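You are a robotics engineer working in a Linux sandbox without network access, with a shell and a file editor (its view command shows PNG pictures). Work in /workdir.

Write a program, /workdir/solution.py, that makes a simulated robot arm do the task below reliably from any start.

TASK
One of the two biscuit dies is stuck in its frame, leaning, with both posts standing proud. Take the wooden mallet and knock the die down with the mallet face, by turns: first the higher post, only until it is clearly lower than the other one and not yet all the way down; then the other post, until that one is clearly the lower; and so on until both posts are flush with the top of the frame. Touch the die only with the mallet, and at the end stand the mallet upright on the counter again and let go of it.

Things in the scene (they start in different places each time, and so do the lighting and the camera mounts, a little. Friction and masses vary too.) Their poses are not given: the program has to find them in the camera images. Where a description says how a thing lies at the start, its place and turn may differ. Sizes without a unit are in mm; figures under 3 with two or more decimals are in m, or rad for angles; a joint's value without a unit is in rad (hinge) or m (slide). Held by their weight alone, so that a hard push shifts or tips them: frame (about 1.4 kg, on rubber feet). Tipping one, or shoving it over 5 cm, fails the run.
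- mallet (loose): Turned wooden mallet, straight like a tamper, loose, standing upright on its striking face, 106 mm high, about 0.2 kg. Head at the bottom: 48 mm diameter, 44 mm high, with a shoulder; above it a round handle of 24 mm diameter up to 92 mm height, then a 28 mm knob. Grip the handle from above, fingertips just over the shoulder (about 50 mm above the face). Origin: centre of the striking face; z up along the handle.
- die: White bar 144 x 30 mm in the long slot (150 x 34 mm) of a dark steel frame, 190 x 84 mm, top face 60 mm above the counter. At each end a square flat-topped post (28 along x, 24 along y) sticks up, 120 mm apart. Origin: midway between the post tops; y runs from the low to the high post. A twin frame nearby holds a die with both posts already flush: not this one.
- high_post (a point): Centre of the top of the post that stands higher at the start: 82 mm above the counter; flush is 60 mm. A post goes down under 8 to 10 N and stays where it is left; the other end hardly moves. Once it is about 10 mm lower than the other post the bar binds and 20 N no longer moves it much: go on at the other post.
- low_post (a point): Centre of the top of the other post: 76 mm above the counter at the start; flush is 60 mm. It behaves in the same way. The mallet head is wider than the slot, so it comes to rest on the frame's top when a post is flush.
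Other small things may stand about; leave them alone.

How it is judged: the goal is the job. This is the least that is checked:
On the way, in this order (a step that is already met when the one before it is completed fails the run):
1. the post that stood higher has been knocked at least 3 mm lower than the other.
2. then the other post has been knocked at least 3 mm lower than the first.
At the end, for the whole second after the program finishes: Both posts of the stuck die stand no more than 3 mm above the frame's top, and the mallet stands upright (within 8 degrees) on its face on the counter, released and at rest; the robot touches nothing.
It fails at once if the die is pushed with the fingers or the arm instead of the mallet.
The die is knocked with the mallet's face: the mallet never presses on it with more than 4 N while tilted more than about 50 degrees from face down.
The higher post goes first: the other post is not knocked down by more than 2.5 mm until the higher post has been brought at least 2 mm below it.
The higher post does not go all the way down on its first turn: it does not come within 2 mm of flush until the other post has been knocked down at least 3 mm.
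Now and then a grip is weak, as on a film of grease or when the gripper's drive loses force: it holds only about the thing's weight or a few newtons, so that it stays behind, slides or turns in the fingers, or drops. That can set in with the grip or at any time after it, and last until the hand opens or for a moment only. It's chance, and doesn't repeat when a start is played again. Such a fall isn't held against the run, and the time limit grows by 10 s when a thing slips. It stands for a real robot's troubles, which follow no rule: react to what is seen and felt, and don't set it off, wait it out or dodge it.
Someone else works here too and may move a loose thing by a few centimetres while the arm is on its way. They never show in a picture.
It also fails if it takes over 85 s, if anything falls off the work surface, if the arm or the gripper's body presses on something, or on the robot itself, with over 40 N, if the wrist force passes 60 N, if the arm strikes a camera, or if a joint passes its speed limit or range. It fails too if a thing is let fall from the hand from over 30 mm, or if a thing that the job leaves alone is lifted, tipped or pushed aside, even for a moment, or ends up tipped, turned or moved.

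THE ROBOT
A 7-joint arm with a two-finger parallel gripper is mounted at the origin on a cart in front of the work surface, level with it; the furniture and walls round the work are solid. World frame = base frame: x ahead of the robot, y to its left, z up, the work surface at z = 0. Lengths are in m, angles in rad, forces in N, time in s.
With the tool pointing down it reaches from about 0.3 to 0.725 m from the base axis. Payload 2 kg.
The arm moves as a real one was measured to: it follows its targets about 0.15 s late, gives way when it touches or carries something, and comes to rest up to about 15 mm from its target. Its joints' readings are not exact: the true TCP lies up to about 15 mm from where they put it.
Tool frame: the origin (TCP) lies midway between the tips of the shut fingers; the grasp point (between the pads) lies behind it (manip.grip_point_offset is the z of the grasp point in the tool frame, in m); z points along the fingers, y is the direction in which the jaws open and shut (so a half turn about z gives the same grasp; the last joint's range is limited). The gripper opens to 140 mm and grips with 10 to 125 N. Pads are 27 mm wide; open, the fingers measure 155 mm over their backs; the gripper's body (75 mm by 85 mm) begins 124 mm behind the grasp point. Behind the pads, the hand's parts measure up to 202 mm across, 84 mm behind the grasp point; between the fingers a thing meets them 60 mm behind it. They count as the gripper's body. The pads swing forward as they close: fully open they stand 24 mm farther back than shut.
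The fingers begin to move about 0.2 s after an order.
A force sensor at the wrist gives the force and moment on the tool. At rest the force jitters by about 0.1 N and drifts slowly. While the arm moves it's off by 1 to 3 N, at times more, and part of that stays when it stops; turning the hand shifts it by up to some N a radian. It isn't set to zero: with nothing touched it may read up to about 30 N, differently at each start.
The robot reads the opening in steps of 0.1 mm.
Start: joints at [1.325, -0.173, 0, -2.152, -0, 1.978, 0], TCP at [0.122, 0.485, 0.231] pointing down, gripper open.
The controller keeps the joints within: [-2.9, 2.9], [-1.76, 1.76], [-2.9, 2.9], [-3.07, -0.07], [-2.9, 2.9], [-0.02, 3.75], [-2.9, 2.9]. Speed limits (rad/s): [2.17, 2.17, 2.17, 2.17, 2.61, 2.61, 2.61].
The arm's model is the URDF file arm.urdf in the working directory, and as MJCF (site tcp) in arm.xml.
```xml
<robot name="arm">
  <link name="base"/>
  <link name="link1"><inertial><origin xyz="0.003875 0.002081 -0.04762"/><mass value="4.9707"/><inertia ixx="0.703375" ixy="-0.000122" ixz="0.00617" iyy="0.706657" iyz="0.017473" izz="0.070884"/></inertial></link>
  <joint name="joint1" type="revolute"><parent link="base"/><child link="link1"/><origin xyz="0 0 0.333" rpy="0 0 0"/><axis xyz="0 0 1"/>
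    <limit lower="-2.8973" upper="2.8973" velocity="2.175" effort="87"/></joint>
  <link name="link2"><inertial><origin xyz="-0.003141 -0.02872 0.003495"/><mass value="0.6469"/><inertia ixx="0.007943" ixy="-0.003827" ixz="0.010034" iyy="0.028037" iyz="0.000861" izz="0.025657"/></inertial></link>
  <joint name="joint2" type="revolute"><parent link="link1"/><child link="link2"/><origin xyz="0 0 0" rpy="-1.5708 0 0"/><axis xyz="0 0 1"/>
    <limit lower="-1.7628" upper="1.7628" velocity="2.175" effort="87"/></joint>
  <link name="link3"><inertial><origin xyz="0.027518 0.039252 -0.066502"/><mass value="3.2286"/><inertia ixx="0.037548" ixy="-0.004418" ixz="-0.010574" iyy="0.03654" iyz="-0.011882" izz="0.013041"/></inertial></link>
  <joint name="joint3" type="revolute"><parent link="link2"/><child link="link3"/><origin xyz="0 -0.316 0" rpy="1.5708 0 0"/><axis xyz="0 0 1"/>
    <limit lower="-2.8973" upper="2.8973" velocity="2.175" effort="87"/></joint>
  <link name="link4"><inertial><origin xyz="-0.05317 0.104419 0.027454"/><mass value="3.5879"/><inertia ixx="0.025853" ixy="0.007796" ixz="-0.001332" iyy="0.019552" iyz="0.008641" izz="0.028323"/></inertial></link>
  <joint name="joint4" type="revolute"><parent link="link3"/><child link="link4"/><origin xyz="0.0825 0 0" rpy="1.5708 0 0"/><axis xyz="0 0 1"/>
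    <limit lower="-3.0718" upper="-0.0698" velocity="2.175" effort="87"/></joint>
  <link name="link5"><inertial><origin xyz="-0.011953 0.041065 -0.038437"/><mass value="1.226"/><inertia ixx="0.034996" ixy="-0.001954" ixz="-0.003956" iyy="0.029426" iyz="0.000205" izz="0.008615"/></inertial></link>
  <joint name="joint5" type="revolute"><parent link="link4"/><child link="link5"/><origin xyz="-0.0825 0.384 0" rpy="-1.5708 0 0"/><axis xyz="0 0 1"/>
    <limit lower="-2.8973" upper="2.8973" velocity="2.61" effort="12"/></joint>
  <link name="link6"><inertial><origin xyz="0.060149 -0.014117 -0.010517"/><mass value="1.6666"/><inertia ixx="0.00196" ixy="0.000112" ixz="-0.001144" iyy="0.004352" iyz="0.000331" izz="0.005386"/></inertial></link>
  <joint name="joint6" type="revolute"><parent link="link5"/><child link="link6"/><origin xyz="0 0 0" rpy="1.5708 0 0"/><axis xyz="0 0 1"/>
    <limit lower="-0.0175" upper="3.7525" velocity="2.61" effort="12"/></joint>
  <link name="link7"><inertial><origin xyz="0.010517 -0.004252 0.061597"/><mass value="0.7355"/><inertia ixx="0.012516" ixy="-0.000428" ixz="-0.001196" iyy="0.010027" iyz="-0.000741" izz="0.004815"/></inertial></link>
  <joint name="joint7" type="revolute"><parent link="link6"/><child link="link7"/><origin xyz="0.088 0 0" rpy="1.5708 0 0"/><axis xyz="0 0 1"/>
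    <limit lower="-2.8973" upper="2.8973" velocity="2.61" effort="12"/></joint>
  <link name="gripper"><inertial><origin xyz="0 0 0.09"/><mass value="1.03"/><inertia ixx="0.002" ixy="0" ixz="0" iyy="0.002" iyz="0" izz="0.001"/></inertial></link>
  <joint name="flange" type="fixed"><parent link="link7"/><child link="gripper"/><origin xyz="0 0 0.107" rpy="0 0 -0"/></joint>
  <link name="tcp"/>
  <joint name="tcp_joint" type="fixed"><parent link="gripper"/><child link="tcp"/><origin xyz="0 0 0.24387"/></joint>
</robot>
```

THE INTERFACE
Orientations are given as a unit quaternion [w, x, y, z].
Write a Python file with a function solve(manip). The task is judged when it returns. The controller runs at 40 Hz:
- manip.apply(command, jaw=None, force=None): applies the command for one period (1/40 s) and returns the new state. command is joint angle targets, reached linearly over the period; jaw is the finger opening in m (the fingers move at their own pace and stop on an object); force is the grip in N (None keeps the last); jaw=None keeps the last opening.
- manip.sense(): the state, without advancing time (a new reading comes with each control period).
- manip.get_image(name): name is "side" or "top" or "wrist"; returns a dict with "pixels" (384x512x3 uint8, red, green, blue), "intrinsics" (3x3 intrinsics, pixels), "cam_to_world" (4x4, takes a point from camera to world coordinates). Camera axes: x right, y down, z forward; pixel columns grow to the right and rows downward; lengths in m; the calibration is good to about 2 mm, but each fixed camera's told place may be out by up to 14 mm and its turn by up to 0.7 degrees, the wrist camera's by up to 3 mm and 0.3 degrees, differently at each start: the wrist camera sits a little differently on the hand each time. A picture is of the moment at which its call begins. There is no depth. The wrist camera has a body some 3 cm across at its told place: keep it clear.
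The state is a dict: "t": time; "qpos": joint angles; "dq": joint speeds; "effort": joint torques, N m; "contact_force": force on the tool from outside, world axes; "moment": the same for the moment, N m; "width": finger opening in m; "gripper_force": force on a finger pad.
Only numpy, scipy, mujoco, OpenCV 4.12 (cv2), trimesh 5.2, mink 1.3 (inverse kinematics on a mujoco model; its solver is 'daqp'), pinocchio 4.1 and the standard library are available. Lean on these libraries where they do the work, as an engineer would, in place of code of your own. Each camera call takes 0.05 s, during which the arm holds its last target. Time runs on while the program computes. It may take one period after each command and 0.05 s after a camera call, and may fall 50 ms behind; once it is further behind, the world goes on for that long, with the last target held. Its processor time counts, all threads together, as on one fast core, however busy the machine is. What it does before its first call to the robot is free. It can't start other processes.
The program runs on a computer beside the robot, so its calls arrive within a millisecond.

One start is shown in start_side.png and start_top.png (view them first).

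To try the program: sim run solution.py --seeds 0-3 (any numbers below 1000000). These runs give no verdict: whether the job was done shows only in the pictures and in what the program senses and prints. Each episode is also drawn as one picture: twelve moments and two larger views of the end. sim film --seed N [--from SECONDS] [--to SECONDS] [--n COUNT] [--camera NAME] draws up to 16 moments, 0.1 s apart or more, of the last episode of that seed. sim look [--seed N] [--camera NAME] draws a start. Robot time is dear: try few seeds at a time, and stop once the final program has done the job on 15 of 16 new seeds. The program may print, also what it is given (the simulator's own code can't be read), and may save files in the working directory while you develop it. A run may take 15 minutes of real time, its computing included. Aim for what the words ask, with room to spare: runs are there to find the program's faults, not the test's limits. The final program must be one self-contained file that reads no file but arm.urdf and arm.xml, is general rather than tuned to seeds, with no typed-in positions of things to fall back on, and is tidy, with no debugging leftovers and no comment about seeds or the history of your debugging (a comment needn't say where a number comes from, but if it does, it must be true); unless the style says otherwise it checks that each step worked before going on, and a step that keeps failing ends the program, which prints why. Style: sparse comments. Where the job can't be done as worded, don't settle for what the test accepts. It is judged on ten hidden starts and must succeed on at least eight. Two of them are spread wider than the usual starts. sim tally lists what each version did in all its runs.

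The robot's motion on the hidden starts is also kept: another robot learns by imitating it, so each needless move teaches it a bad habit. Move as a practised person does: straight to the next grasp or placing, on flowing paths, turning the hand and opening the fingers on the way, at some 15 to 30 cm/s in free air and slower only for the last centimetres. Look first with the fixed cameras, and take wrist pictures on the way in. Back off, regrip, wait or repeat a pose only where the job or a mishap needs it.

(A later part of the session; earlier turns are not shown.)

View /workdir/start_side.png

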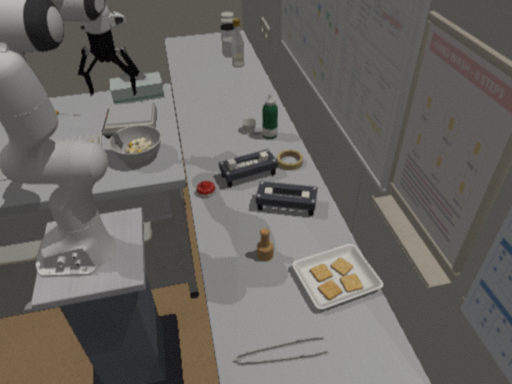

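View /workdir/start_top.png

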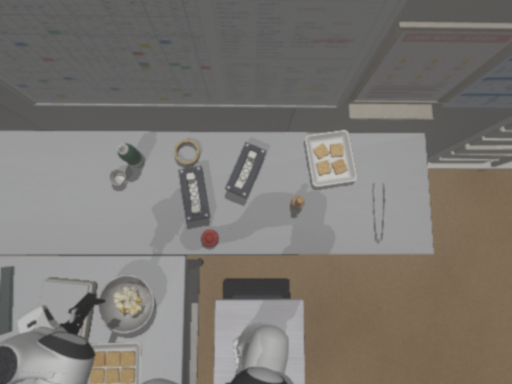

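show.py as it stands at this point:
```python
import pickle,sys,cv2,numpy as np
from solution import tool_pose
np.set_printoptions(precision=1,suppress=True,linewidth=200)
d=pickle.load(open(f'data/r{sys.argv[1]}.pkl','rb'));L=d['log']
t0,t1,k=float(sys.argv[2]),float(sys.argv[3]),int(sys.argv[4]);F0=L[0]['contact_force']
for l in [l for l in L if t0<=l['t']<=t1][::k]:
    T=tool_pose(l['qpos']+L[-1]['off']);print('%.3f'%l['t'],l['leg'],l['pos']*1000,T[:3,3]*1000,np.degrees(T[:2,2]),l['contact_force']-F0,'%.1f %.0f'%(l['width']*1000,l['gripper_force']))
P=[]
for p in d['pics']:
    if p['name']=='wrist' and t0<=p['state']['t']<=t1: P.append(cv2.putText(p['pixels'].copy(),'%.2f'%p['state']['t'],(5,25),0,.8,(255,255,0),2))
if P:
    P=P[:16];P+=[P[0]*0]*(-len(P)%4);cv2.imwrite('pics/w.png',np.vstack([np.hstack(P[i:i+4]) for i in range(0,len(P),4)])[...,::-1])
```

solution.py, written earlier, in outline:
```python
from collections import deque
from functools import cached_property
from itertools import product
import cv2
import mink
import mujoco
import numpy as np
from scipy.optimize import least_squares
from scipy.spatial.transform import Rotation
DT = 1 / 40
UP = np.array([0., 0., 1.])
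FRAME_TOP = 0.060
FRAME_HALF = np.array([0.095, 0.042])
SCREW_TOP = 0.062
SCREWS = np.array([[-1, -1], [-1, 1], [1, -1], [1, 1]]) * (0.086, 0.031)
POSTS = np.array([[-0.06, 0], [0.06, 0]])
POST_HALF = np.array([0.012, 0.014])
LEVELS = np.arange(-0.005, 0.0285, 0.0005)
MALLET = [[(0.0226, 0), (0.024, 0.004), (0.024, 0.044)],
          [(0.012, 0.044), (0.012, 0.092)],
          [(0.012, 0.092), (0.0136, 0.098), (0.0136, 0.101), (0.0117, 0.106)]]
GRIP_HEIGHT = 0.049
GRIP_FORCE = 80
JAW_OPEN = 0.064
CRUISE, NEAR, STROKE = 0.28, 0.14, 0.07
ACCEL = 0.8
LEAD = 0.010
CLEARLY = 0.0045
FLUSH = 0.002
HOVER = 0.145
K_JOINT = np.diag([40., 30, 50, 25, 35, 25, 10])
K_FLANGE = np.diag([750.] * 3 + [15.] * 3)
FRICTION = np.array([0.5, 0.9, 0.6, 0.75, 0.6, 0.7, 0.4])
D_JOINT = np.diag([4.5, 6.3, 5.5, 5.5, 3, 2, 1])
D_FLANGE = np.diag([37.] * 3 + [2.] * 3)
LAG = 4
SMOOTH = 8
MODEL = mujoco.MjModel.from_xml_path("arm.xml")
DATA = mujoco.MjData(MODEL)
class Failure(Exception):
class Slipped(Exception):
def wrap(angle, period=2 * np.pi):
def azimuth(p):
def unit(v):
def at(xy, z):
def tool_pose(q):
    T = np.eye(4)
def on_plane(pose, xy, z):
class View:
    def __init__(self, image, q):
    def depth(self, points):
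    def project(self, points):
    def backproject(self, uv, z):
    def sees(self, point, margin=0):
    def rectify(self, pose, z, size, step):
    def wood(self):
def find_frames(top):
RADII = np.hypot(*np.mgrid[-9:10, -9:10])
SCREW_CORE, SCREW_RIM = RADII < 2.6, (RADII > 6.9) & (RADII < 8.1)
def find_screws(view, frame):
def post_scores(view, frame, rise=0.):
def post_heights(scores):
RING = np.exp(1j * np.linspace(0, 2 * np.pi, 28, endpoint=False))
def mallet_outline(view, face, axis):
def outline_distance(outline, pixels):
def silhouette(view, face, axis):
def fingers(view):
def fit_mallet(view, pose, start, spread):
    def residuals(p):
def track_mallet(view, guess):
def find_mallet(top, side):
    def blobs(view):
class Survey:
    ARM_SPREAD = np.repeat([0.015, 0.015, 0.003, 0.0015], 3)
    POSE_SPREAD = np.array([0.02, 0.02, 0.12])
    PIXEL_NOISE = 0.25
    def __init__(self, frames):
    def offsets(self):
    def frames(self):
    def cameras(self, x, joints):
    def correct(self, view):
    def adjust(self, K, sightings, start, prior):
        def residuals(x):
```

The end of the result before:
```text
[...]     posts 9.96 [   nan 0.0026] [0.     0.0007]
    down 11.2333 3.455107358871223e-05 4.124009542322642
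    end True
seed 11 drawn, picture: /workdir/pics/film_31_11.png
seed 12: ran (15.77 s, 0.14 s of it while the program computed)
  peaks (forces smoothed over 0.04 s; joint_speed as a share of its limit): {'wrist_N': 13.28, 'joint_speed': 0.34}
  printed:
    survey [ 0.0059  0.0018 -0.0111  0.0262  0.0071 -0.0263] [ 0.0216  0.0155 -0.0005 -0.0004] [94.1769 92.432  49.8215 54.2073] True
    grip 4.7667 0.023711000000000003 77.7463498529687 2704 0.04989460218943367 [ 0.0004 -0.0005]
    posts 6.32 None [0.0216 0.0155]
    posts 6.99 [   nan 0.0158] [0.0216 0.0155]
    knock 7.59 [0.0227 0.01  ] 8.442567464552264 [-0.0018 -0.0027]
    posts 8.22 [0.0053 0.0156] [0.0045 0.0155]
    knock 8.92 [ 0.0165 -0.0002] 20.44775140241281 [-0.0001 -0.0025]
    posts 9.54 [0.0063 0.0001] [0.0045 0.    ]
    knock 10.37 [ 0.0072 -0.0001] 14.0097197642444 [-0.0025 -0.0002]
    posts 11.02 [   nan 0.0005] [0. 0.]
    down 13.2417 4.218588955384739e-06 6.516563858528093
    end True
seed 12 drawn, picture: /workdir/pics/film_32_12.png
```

```bash
cd /workdir; cat > t10.py <<'E'
from solution import *
import pickle,sys
np.set_printoptions(precision=4,suppress=True,linewidth=200)
o=[]
for s,T in ((5,(10.62,11.52)),(9,(4.39,10.82,11.29)),(10,(5.82,7.225)),(6,(10.22,))):
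  d=pickle.load(open(f'data/r{s}.pkl','rb'));P=d['pics']
  for t in T:
    p=min(P,key=lambda p:abs(p['state']['t']-t));o.append(cv2.resize(p['pixels'][100:300,110:410],None,fx=3,fy=3,interpolation=cv2.INTER_NEAREST))
cv2.imwrite('pics/a.png',np.vstack([np.hstack(o[i:i+2]) for i in range(0,8,2)])[...,::-1])
o=[]
for s in (10,11):
  d=pickle.load(open(f'data/r{s}.pkl','rb'));P=d['pics'];V=[View(p,p['state']['qpos']) for p in P]
  S=Survey(find_frames(V[0]))
  for v in V[4:12]:
    S.correct(v);im=v.rgb.copy()
    for f in S.frames:
        for u in v.project(on_plane(f,SCREWS,SCREW_TOP)): cv2.circle(im,tuple(np.int32(u).tolist()),3,(255,255,0),1)
        for u in find_screws(v,f)[1]: cv2.circle(im,tuple(np.int32(u).tolist()),7,(255,0,0),1)
    S.add(v);print(S.frames.ravel(),S.cost,len(S.sightings),S.scores.max(-1).ravel());o.append(im)
cv2.imwrite('pics/w.png',np.vstack([np.hstack(o[i:i+4]) for i in range(0,16,4)])[...,::-1])
E
python show.py 10 6.7 8.2 1; python t10.py
```

View /workdir/pics/a.png

View /workdir/pics/w.png

```text
6.750 1 [513.2 -41.1 154. ] [470.5 -44.  151.6] [ 0.3 -0. ] [-2.6  0.2 -2.6] 24.8 41
6.775 1 [520.2 -41.  154. ] [476.3 -43.9 152.2] [ 0.3 -0. ] [-0.8 -0.7 -0.9] 24.8 41
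6.800 1 [527.2 -40.8 154.1] [482.  -43.7 152.3] [ 0.3 -0. ] [ 1.8 -0.2 -0.7] 24.8 41
6.825 1 [534.2 -40.7 154.1] [487.8 -43.5 152.2] [ 0.2 -0. ] [-3.2 -0.1 -3.1] 24.8 41
6.850 1 [541.2 -40.6 154.1] [494.3 -43.3 152.1] [ 0.2 -0. ] [-2.3 -0.  -2.4] 24.8 41
6.875 1 [548.2 -40.5 154.1] [501.3 -43.  152.1] [ 0.2 -0. ] [-0.9  0.1 -2.6] 24.8 41
6.900 1 [555.2 -40.4 154.1] [508.7 -42.9 152.2] [ 0.3 -0. ] [-1.6 -0.4 -2.5] 24.8 41
6.925 1 [562.2 -40.2 154.1] [516.3 -42.6 152.4] [ 0.3 -0. ] [-0.4 -0.2 -2.2] 24.8 41
6.950 1 [569.2 -40.1 154.1] [523.9 -42.5 152.6] [ 0.3 -0. ] [ 0.1 -0.  -2.2] 24.8 41
6.975 1 [576.2 -40.  154.1] [531.5 -42.3 152.8] [ 0.3 -0. ] [-0.2 -0.5 -2.4] 24.8 41
7.000 1 [583.2 -39.9 154.1] [538.9 -42.1 153. ] [ 0.4 -0. ] [ 0.   0.7 -2.9] 24.8 41
7.025 1 [589.9 -39.8 154.1] [546.3 -42.  153.1] [ 0.4 -0. ] [ 0.8  0.4 -2.9] 24.8 41
7.050 1 [596.2 -39.7 154.1] [553.6 -41.8 153.3] [ 0.4 -0. ] [ 1.1  0.6 -2.3] 24.8 41
7.075 1 [602.3 -39.6 154.1] [560.8 -41.7 153.3] [ 0.4 -0. ] [ 0.8  0.1 -3.3] 24.8 41
7.100 1 [607.9 -39.5 154.1] [567.9 -41.6 153.3] [ 0.3 -0. ] [-0.1 -0.  -3.4] 24.8 41
7.125 1 [613.3 -39.4 154.1] [574.9 -41.5 153.3] [ 0.3 -0. ] [ 0.9 -0.1 -2.4] 24.8 41
7.150 1 [618.3 -39.3 154.1] [581.8 -41.3 153.2] [ 0.3 -0. ] [ 1.3 -0.2 -4.1] 24.8 41
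7.175 1 [623.  -39.2 154.1] [588.4 -41.2 153.1] [ 0.3 -0. ] [ 0.5 -0.1 -3.9] 24.8 40
7.200 2 [627.3 -39.1 153.6] [594.9 -41.1 153. ] [ 0.3 -0. ] [ 0.9 -0.6 -3.4] 24.8 40
7.225 2 [627.3 -39.1 153.6] [601.  -41.  152.9] [ 0.3 -0. ] [ 1.4 -1.5 -2.5] 24.8 40
7.300 1 [639.7 -38.9 155.2] [617.7 -40.7 152.3] [ 0.2 -0. ] [-0.5 -1.  -3.5] 24.8 40
7.325 1 [641.5 -38.9 155.5] [622.8 -40.5 152.1] [ 0.2 -0. ] [ 1.1  0.  -1.5] 24.8 40
7.350 1 [642.9 -38.9 155.7] [627.5 -40.4 151.8] [ 0.2 -0. ] [ 1.3 -0.2 -1.4] 24.8 41
7.375 1 [643.7 -38.9 155.8] [631.6 -40.3 151.5] [ 0.1 -0. ] [ 1.4  0.2 -3.4] 24.8 40
7.400 1 [644.  -38.9 155.9] [635.2 -40.2 151.1] [ 0.1 -0. ] [ 1.6  0.6 -2.6] 24.8 40
7.425 1 [643.9 -38.9 156. ] [638.1 -40.2 150.9] [ 0.1 -0. ] [ 1.5 -0.2 -3.3] 24.8 40
7.450 1 [643.2 -38.9 156. ] [640.5 -40.1 150.8] [ 0. -0.] [ 1.6  0.9 -3.4] 24.8 40
7.475 1 [642.1 -38.9 156.1] [642.3 -40.1 151. ] [ 0. -0.] [ 1.8  0.3 -3.5] 24.8 40
7.500 1 [640.4 -38.9 156.1] [643.5 -40.  151.3] [-0. -0.] [ 1.4 -0.1 -2.7] 24.8 40
7.525 1 [638.2 -39.  156.1] [644.3 -40.  151.7] [-0. -0.] [ 1.  -0.2 -2.5] 24.8 40
7.550 1 [635.6 -39.  156.1] [644.4 -40.  152.1] [-0. -0.] [ 0.7 -0.4 -2.4] 24.8 40
7.575 1 [632.4 -39.1 156.1] [644.3 -40.  152.6] [-0. -0.] [-0.1 -0.2 -3. ] 24.8 40
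7.600 1 [628.8 -39.1 156.1] [644.  -39.9 153. ] [-0.1 -0. ] [ 0.2 -0.1 -2.6] 24.8 40
7.625 1 [624.6 -39.2 156.1] [643.3 -39.9 153.5] [-0.1 -0. ] [ 2.5 -0.3 -2. ] 24.8 40
7.650 1 [620.  -39.3 156.1] [641.9 -39.8 153.8] [-0.1 -0. ] [ 2.4 -0.4 -2.4] 24.8 40
7.675 1 [614.8 -39.4 156.1] [639.6 -39.7 154.1] [-0.2 -0. ] [ 2.7 -0.6 -2.4] 24.8 40
7.700 1 [609.1 -39.5 156.1] [636.7 -39.5 154.3] [-0.3 -0. ] [ 2.  -0.6 -2.1] 24.8 40
7.725 1 [603.  -39.6 156.1] [633.4 -39.3 154.5] [-0.4 -0. ] [ 1.3 -0.8 -2. ] 24.8 40
7.750 1 [596.3 -39.7 156.1] [629.6 -39.  154.6] [-0.4 -0. ] [ 2.1 -1.2 -1.9] 24.8 40
7.775 1 [589.3 -39.8 156.1] [625.3 -38.8 154.8] [-0.5 -0. ] [ 2.2 -0.3 -2.2] 24.8 40
7.800 1 [582.3 -39.9 156.1] [620.6 -38.5 154.9] [-0.5 -0. ] [ 1.7  0.3 -2.4] 24.8 40
7.825 1 [575.3 -40.  156.1] [615.4 -38.4 155. ] [-0.5  0. ] [ 1.3  0.5 -1.8] 24.8 40
7.850 1 [568.3 -40.1 156.1] [609.8 -38.2 155.2] [-0.5  0. ] [ 1.7 -0.  -2.5] 24.8 40
7.875 1 [561.3 -40.3 156.1] [603.7 -38.2 155.2] [-0.5  0. ] [ 0.8 -0.1 -2.3] 24.8 40
7.900 1 [554.3 -40.4 156.1] [597.3 -38.2 155.3] [-0.5  0. ] [ 0.9 -0.1 -3.4] 24.8 40
7.925 1 [547.3 -40.5 156.1] [590.6 -38.4 155.5] [-0.5  0. ] [ 1.3 -1.7 -2.2] 24.8 40
7.950 1 [540.3 -40.6 156.1] [583.6 -38.6 155.6] [-0.5  0. ] [-0.2 -1.  -2.4] 24.8 40
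7.975 1 [533.3 -40.7 156.1] [576.4 -38.9 155.7] [-0.5  0. ] [-0.  -1.7 -2.7] 24.8 40
8.000 1 [526.3 -40.9 156.1] [569.1 -39.2 155.8] [-0.5  0. ] [-0.4 -1.4 -2.8] 24.8 40
8.025 1 [519.3 -41.  156.1] [561.9 -39.4 156. ] [-0.5  0. ] [ 0.2 -1.4 -3.4] 24.8 40
8.050 1 [512.3 -41.1 156.1] [554.6 -39.6 156.1] [-0.5  0. ] [-0.2 -0.9 -2.7] 24.8 40
8.075 1 [505.5 -41.2 156.1] [547.4 -39.8 156.2] [-0.5  0. ] [ 0.3  0.1 -2.5] 24.8 40
8.100 1 [498.9 -41.3 156.1] [540.2 -40.  156.3] [-0.4  0. ] [-0.6  0.7 -2. ] 24.8 40
8.125 1 [492.7 -41.4 156.1] [533.1 -40.2 156.4] [-0.4  0. ] [-0.1  1.6 -1.3] 24.8 40
8.150 1 [486.9 -41.5 156.1] [526.  -40.3 156.5] [-0.4  0. ] [-0.2  1.8 -2.4] 24.8 40
8.175 1 [481.3 -41.6 156.1] [518.9 -40.4 156.5] [-0.4  0. ] [-0.8  0.3 -2.3] 24.8 40
8.200 1 [476.1 -41.7 156.1] [511.9 -40.5 156.5] [-0.4  0. ] [-1.6  0.9 -2.1] 24.8 40
[0.4907 0.3431 0.7501 0.61   0.009  2.2253] 1.240404052483897 2 [19.2772  0.      0.      0.    ]
[0.4937 0.346  0.7491 0.61   0.009  2.2253] 1.807529048669535 6 [37.7836 22.9119  0.      0.    ]
[ 0.4912  0.3477  0.7557  0.6138 -0.001   2.2552] 2.863658219048383 11 [51.5603 42.5674  0.     15.2758]
[ 0.491   0.3477  0.7569  0.6138 -0.001   2.2562] 3.157462556887035 14 [62.6349 64.6626  0.     15.2758]
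[0.488  0.3515 0.7654 0.6133 0.0042 2.264 ] 4.17823140656489 18 [76.2227 77.19    0.     31.9908]
[0.4868 0.3529 0.7686 0.6132 0.0062 2.2671] 4.49156525409897 21 [76.2227 77.19    0.     47.5697]
[0.4868 0.3529 0.7686 0.6132 0.0062 2.2671] 4.49156525409897 21 [76.2227 77.19    0.     47.5697]
[0.4864 0.3539 0.7706 0.6134 0.0073 2.2683] 7.552001863429703 25 [76.2227 77.19   20.6391 60.3189]
[0.577  0.054  1.7017 0.439  0.324  2.4871] 0.0 0 [0. 0. 0. 0.]
[0.577  0.054  1.7017 0.4659 0.3199 2.4318] 1.2873723710941898 2 [ 0.      0.      0.     13.8959]
[0.577  0.054  1.7017 0.4659 0.3199 2.4318] 1.2873723710941898 2 [ 0.      0.      0.     13.8959]
[0.577  0.054  1.7017 0.4659 0.3199 2.4318] 1.2873723710941898 2 [ 0.      0.      0.     13.8959]
[0.577  0.054  1.7017 0.4659 0.3199 2.4318] 1.2873723710941898 2 [ 0.      0.      0.     13.8959]
[0.577  0.054  1.7017 0.4659 0.3199 2.4318] 1.2873723710941898 2 [ 0.      0.      0.     13.8959]
[0.5988 0.0545 1.6212 0.4628 0.3217 2.4314] 2.5252100514369746 6 [15.6395 19.4477  0.     13.8959]
[0.596  0.0522 1.6148 0.4628 0.3204 2.4348] 6.192067920642921 9 [33.8618 19.4477  0.     13.8959]
```

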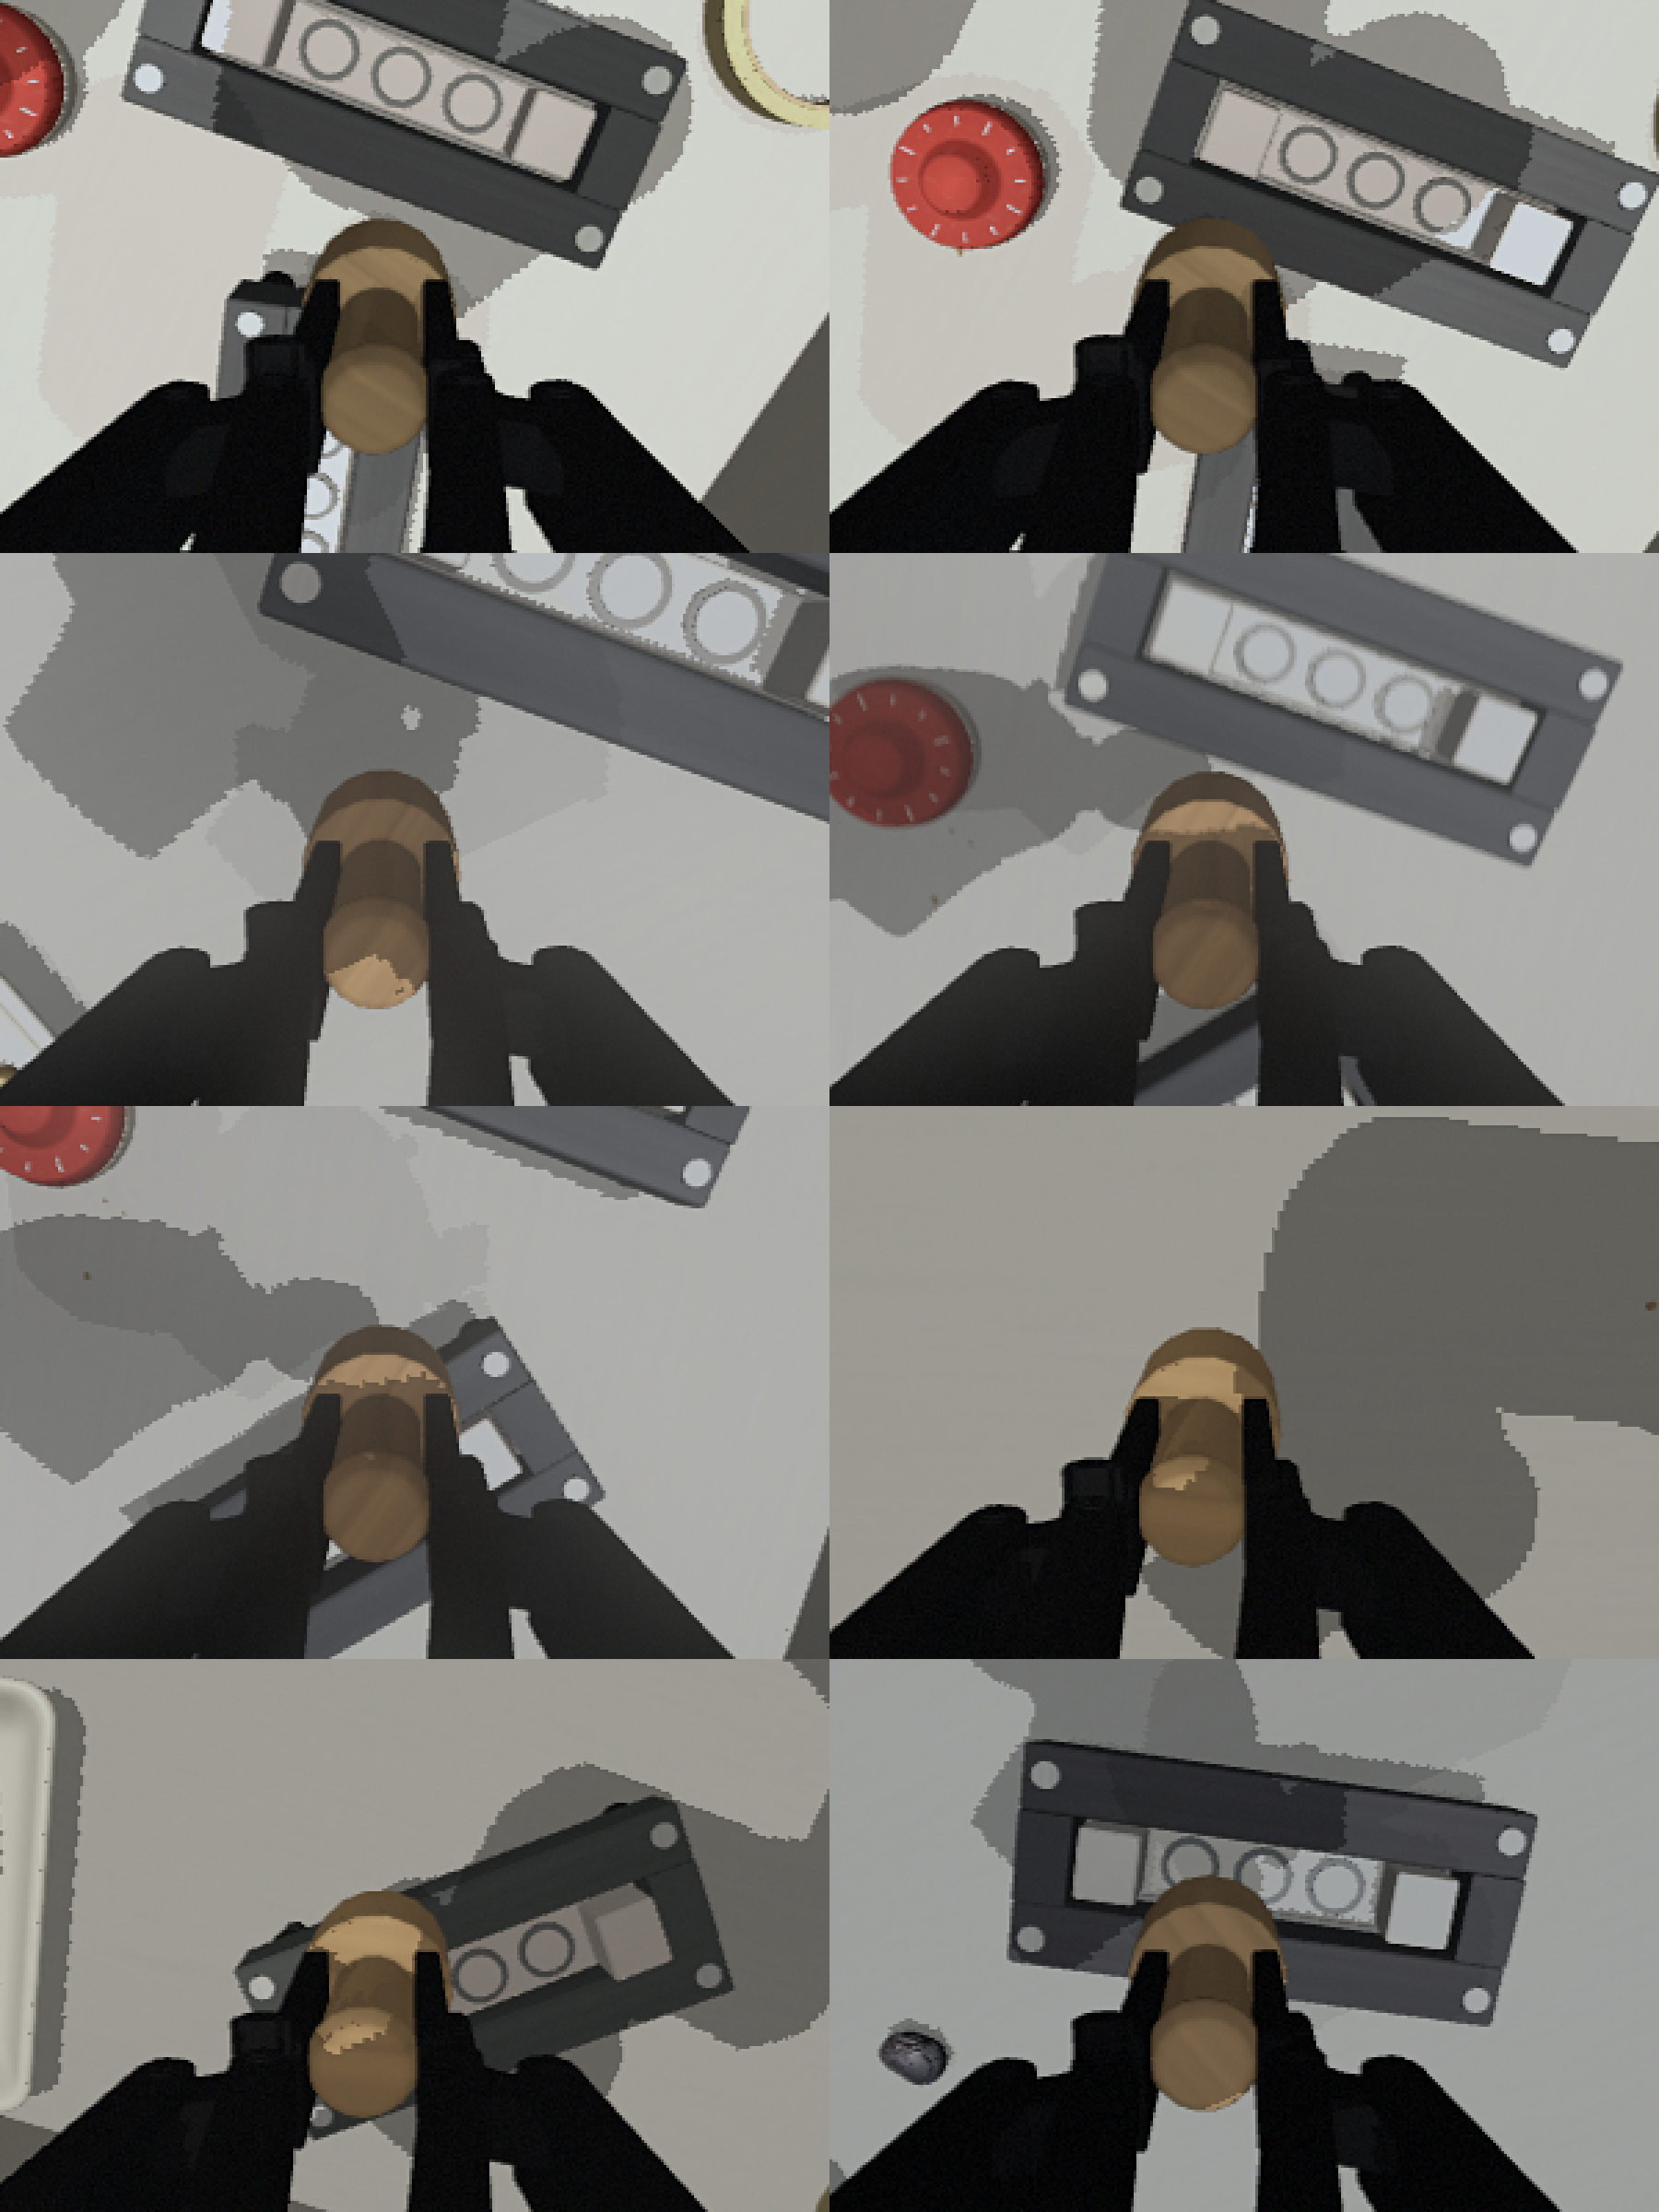

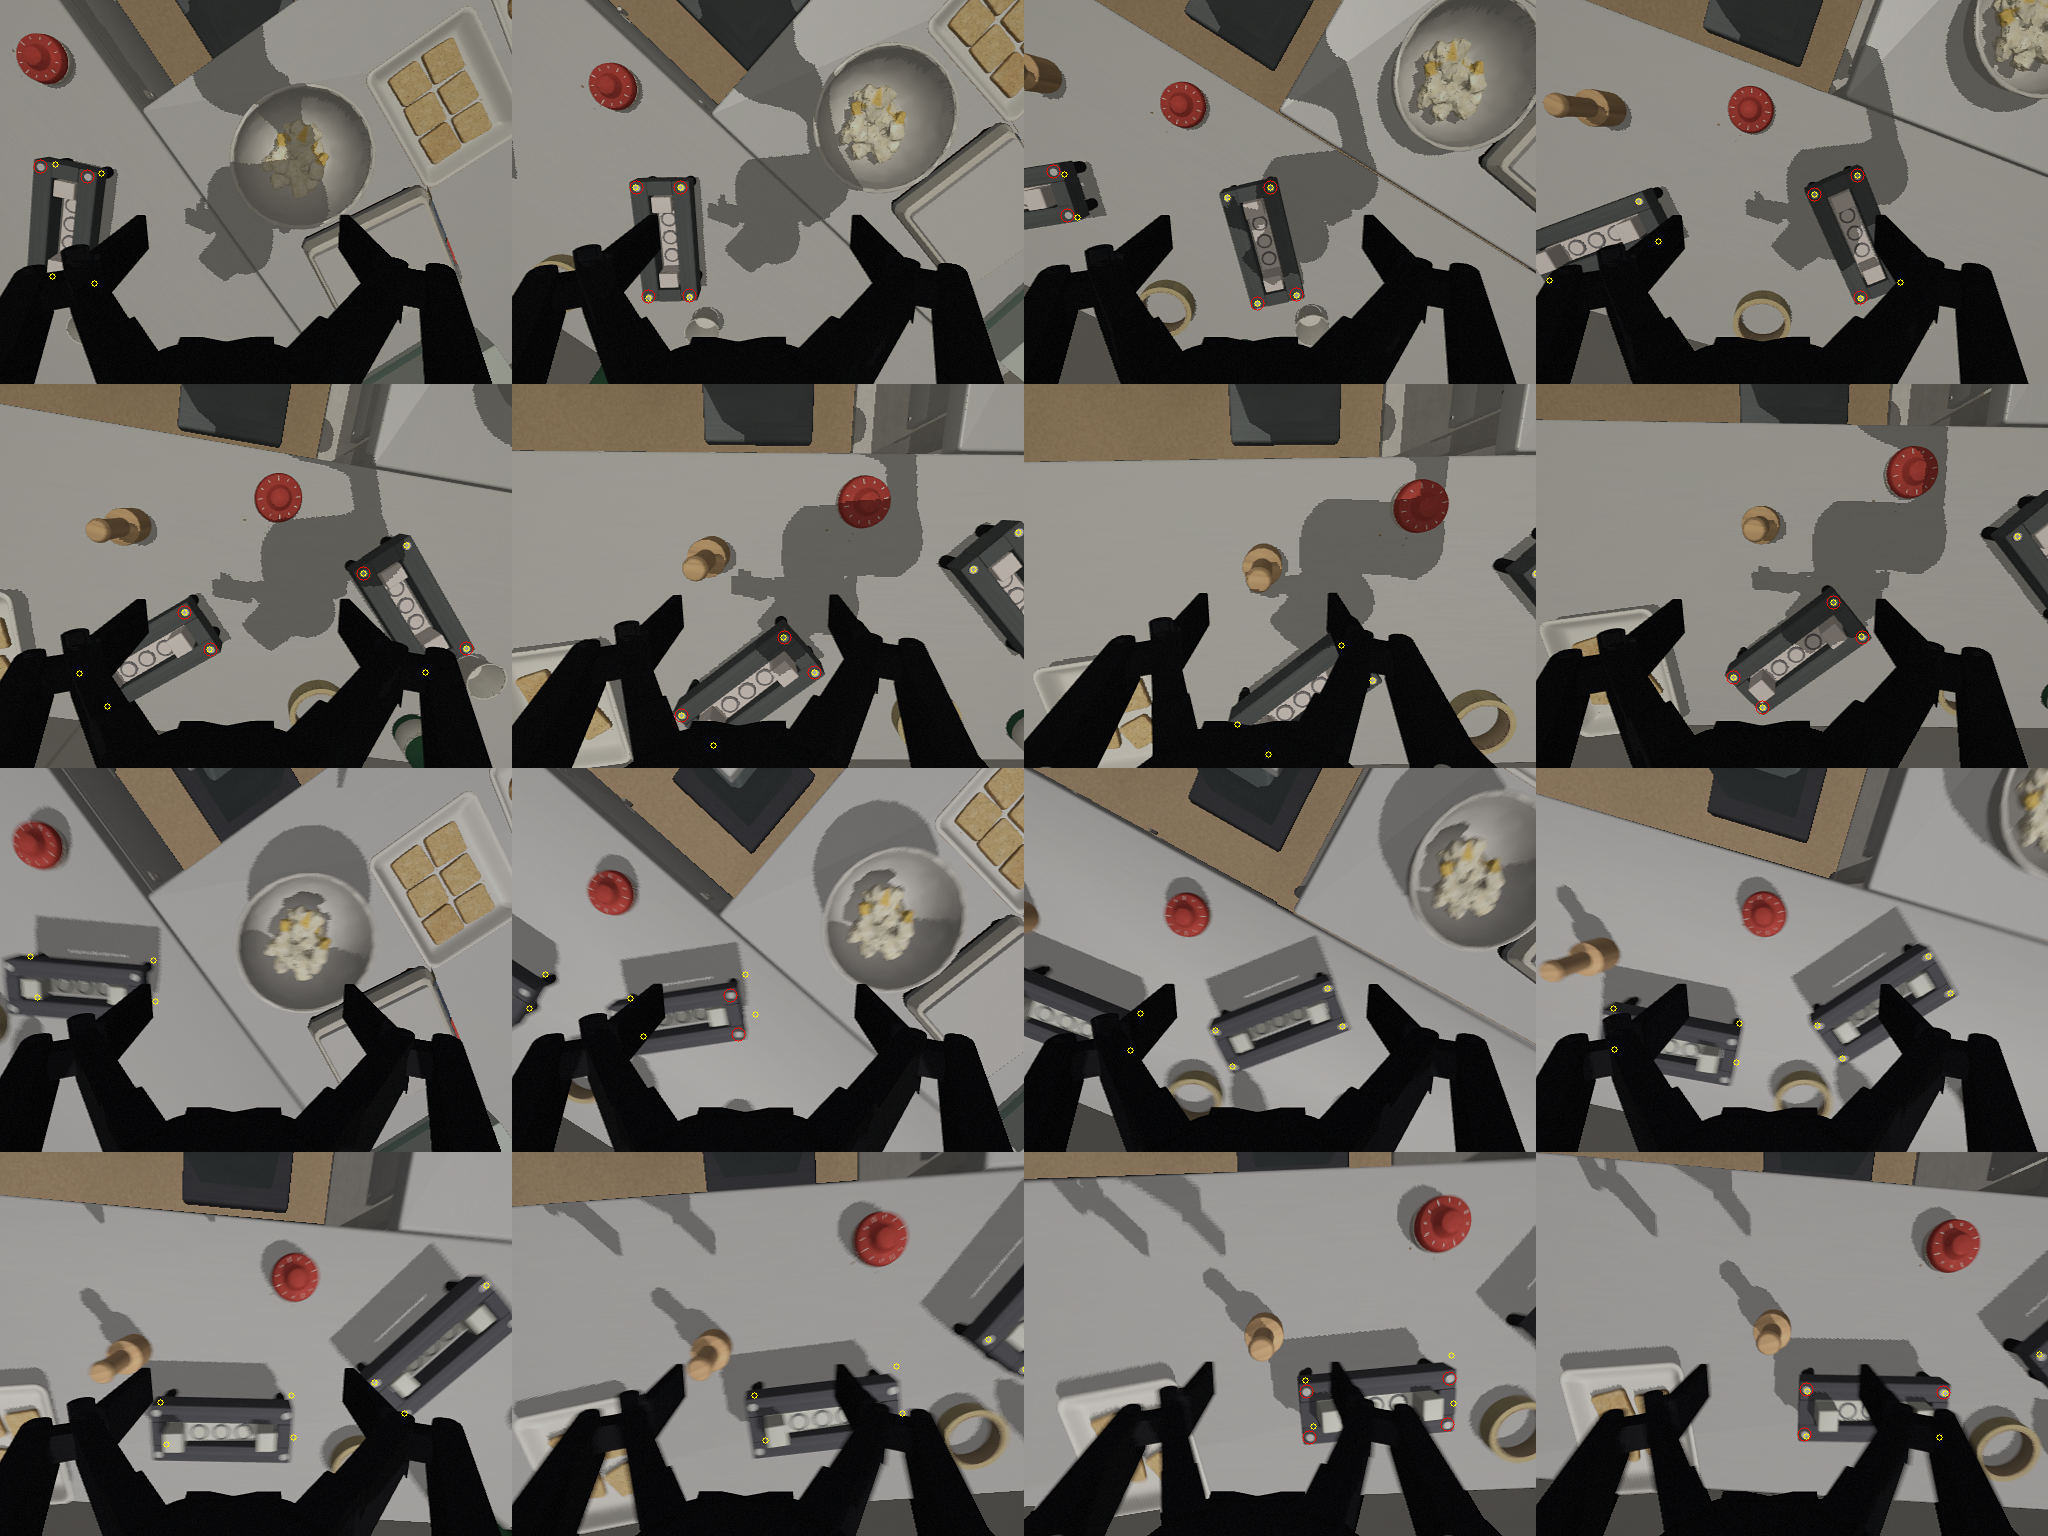

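```bash
cd /workdir; python show.py 10 5.8 6.7 1 | cut -c1-140; cat > t11.py <<'E'
from solution import *
import pickle,sys
np.set_printoptions(precision=2,suppress=True,linewidth=200)
for s in (0,1,2,3,4,5,6,7,8,9,10,11,12):
  d=pickle.load(open(f'data/r{s}.pkl','rb'));A=[]
  for p in d['pics']:
    if p['state']['width']>.03: continue
    v=View(p,0);log=np.log(cv2.GaussianBlur(v.rgb,(3,3),.6).astype(np.float32)+4);rg,gb=log[...,0]-log[...,1],log[...,1]-log[...,2]
    pale=(v.grey>60)&(abs(rg)<.12)&(abs(gb)<.16);rg=rg-np.median(rg[pale]);gb=gb-np.median(gb[pale])
    A.append(np.c_[rg[190:255,245:253].ravel(),gb[190:255,245:253].ravel(),v.grey[190:255,245:253].ravel()])
  A=np.vstack(A);print(s,np.percentile(A,[2,50],axis=0).T.ravel(),np.ptp([l['width'] for l in d['log'] if l['gripper_force']>72]).round(5))
d=pickle.load(open(f'data/r11.pkl','rb'));o=[]
for i,(u,v) in((6,(255,250)),(8,(222,270)),(9,(315,265)),(7,(330,240))):
    o.append(cv2.resize(d['pics'][i]['pixels'][v-70:v+70,u-100:u+100],None,fx=4,fy=4,interpolation=cv2.INTER_NEAREST))
cv2.imwrite('pics/a.png',np.vstack([np.hstack(o[:2]),np.hstack(o[2:])])[...,::-1])
E
python t11.py
```

View /workdir/pics/a.png

```text
5.800 3 [439.7 -42.3  49.4] [439.6 -42.5  50. ] [-0.  0.] [-3.9 -0.2 12.7] 24.4 70
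5.825 3 [439.7 -42.3  49.4] [440.1 -42.6  50.3] [ 0. -0.] [-0.4 -0.4 -1.2] 23.8 78
5.900 0 [439.7 -42.3  52.4] [440.3 -42.6  50.2] [ 0.1 -0. ] [-0.5  0.4  1.7] 23.8 78
5.925 0 [439.7 -42.3  54.4] [440.3 -42.6  50.2] [ 0.1 -0. ] [-0.7  0.4  1.8] 23.8 78
5.950 0 [439.7 -42.3  56.9] [440.2 -42.6  50.2] [ 0.1 -0. ] [-0.8  0.2  1.8] 23.8 78
5.975 0 [439.7 -42.3  59.9] [440.3 -42.7  50.2] [ 0.1 -0. ] [-0.2  0.1  1. ] 23.8 78
6.000 0 [439.7 -42.3  63.4] [440.3 -42.6  50.3] [ 0.1 -0. ] [-0.1  0.3 -2.9] 23.8 78
6.025 0 [439.7 -42.3  67.4] [440.4 -42.7  50.5] [ 0.1 -0. ] [ 0.2  0.2 -3.9] 23.8 77
6.050 0 [439.7 -42.3  71.9] [440.4 -42.6  50.9] [ 0.1 -0. ] [ 0.3  0.3 -3.9] 23.8 77
6.075 0 [439.7 -42.3  76.9] [440.3 -42.7  51.7] [ 0.1 -0. ] [-0.3  0.2 -4. ] 23.8 74
6.100 0 [439.7 -42.3  81.9] [440.2 -42.6  53. ] [ 0.1 -0. ] [-1.2 -0.5 -4.4] 24.4 50
6.125 0 [439.7 -42.3  86.9] [440.1 -42.6  55. ] [ 0.1 -0. ] [-0.7 -0.4 -5.4] 24.6 44
6.150 0 [439.7 -42.3  91.9] [440.  -42.6  57.6] [ 0.1 -0. ] [-0.2 -1.2 -5.2] 24.6 42
6.175 0 [439.7 -42.3  96.9] [440.  -42.6  61. ] [ 0.1 -0. ] [-0.5 -1.  -4.9] 24.6 41
6.200 0 [439.7 -42.3  96.9] [440.1 -42.6  64.9] [ 0.1 -0. ] [-1.4 -0.9 -5.2] 24.8 41
6.275 0 [439.7 -42.3 116.9] [440.7 -42.7  79.7] [ 0.1 -0. ] [ 0.6 -1.1 -4.4] 24.8 41
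6.300 0 [439.7 -42.3 121.9] [440.9 -42.7  85.4] [ 0.1 -0. ] [ 0.1 -0.9 -3.7] 24.8 41
6.325 0 [439.7 -42.3 126.4] [441.  -42.7  91. ] [ 0.1 -0. ] [ 1.1 -0.2 -2.3] 24.8 41
6.350 1 [440.2 -42.3 130.7] [441.3 -42.7  96.6] [ 0.2 -0. ] [ 0.5  0.  -3.6] 24.8 41
6.375 1 [441.2 -42.3 134.6] [441.3 -42.7 102. ] [ 0.2 -0. ] [ 0.6 -0.3 -3.5] 24.8 41
6.400 1 [442.7 -42.3 138.1] [441.1 -42.7 107.2] [ 0.2 -0. ] [-0.1 -0.1 -2.4] 24.8 41
6.425 1 [444.7 -42.2 141.4] [441.  -42.7 112.4] [ 0.2 -0. ] [-0.3 -0.7 -2.5] 24.8 41
6.450 1 [447.2 -42.2 144.2] [441.  -42.7 117.3] [ 0.2 -0. ] [-0.5 -0.4 -1.3] 24.8 41
6.475 1 [450.2 -42.1 146.8] [441.1 -42.7 122. ] [ 0.2 -0. ] [-0.8 -0.6 -1.8] 24.8 41
6.500 1 [453.7 -42.1 149. ] [441.5 -42.7 126.4] [ 0.2 -0. ] [-1.3 -0.1 -1.7] 24.8 41
6.525 1 [457.7 -42.  150.7] [442.2 -42.8 130.6] [ 0.2 -0. ] [-1.2  0.3 -1.9] 24.8 41
6.550 1 [462.2 -41.9 151.9] [443.2 -42.9 134.4] [ 0.2 -0. ] [-2.2 -0.  -2. ] 24.8 41
6.575 1 [467.2 -41.9 152.6] [444.7 -43.  137.8] [ 0.2 -0. ] [-1.9  0.2 -2.4] 24.8 41
6.600 1 [472.7 -41.8 153.1] [446.7 -43.2 140.9] [ 0.2 -0. ] [-1.9  0.1 -1.1] 24.8 41
6.625 1 [478.7 -41.7 153.4] [449.2 -43.5 143.7] [ 0.2 -0. ] [-1.5  0.6 -2. ] 24.8 41
6.650 1 [485.2 -41.6 153.7] [452.3 -43.7 146. ] [ 0.3 -0. ] [-2.  -0.3 -2.2] 24.8 41
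6.675 1 [485.2 -41.6 153.7] [456.  -43.9 147.9] [ 0.3 -0. ] [-1.6 -0.8 -2. ] 24.8 41
0 [ 0.18  0.21  0.23  0.25 67.   79.  ] 0.0
1 [  0.16   0.17   0.25   0.28  77.   103.  ] 0.00026
2 [ 0.15  0.19  0.26  0.3  62.   95.  ] 0.00013
3 [ 0.16  0.17  0.26  0.27 74.   83.  ] 0.0
4 [ 0.19  0.2   0.23  0.27 57.   90.  ] 0.0
5 [ 0.15  0.18  0.25  0.28 46.   91.  ] 0.0
6 [ 0.19  0.2   0.28  0.3  52.   93.  ] 0.00013
7 [ 0.2   0.21  0.29  0.32 49.   59.  ] 0.0
8 [ 0.21  0.23  0.26  0.27 58.   93.  ] 0.00013
9 [ 0.14  0.19  0.15  0.23 58.   87.  ] 0.0
10 [ 0.16  0.2   0.27  0.3  68.   89.  ] 0.00013
11 [  0.16   0.2    0.25   0.29  70.   106.  ] 0.00013
12 [ 0.17  0.19  0.26  0.28 53.   98.  ] 0.0
```

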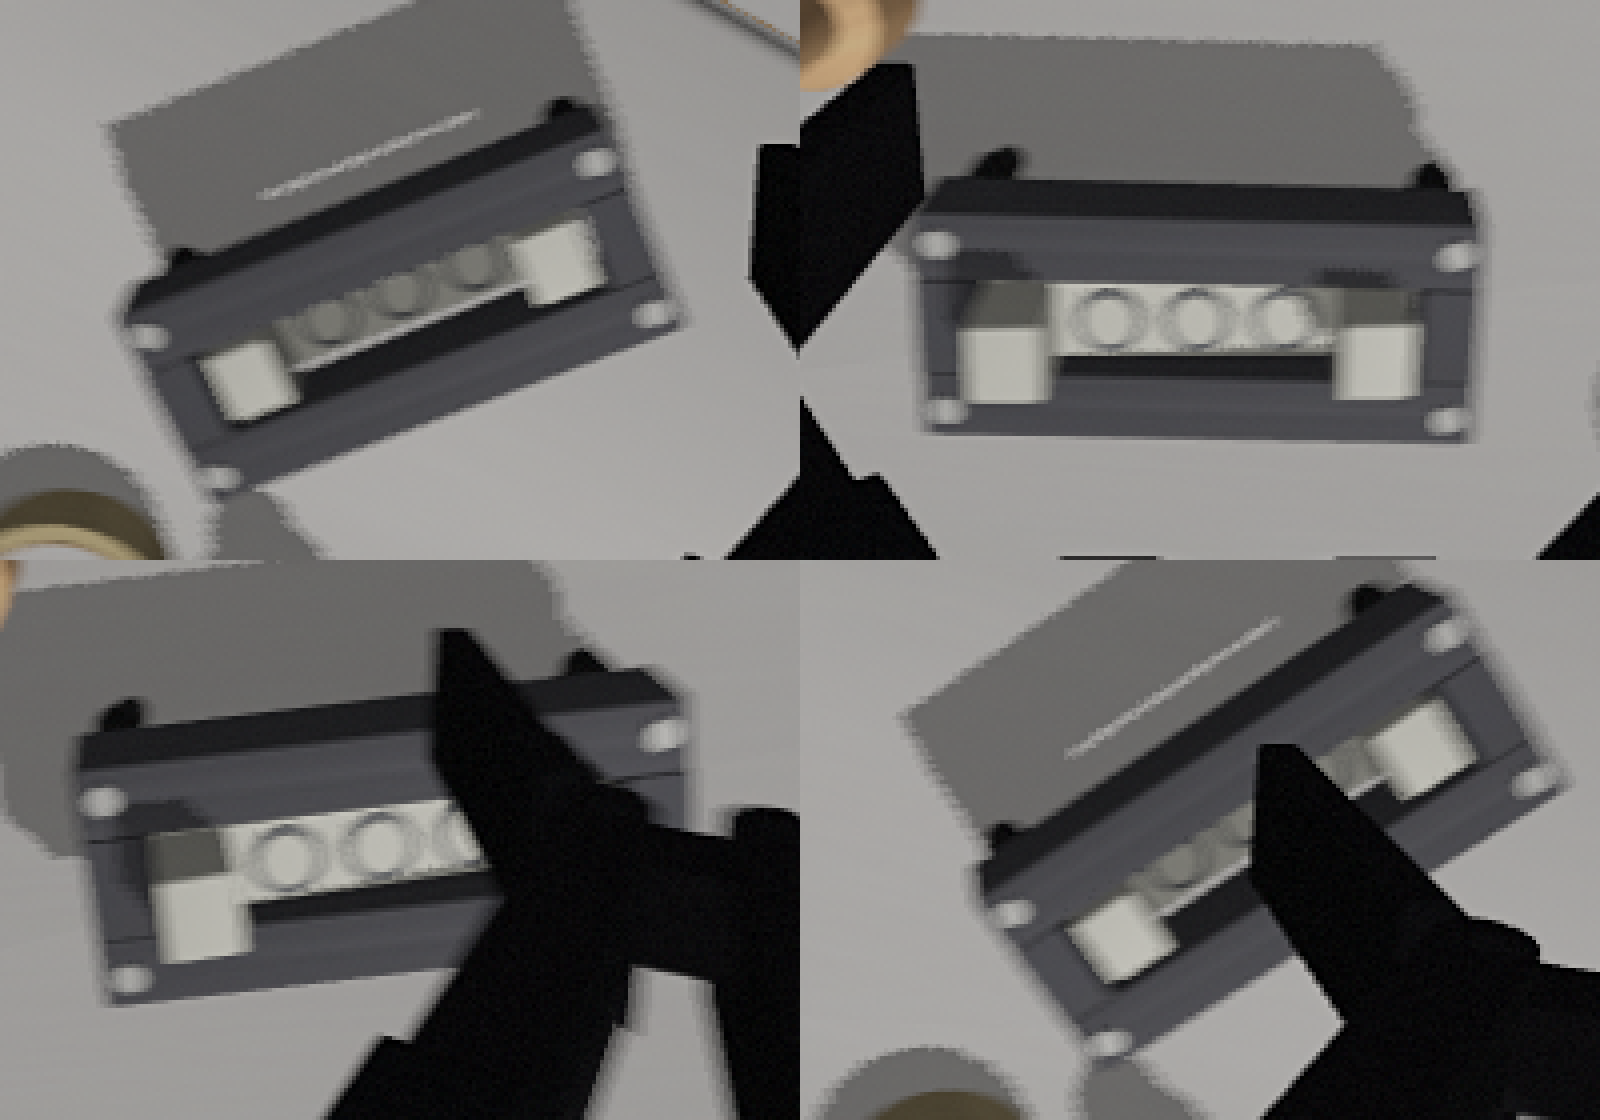

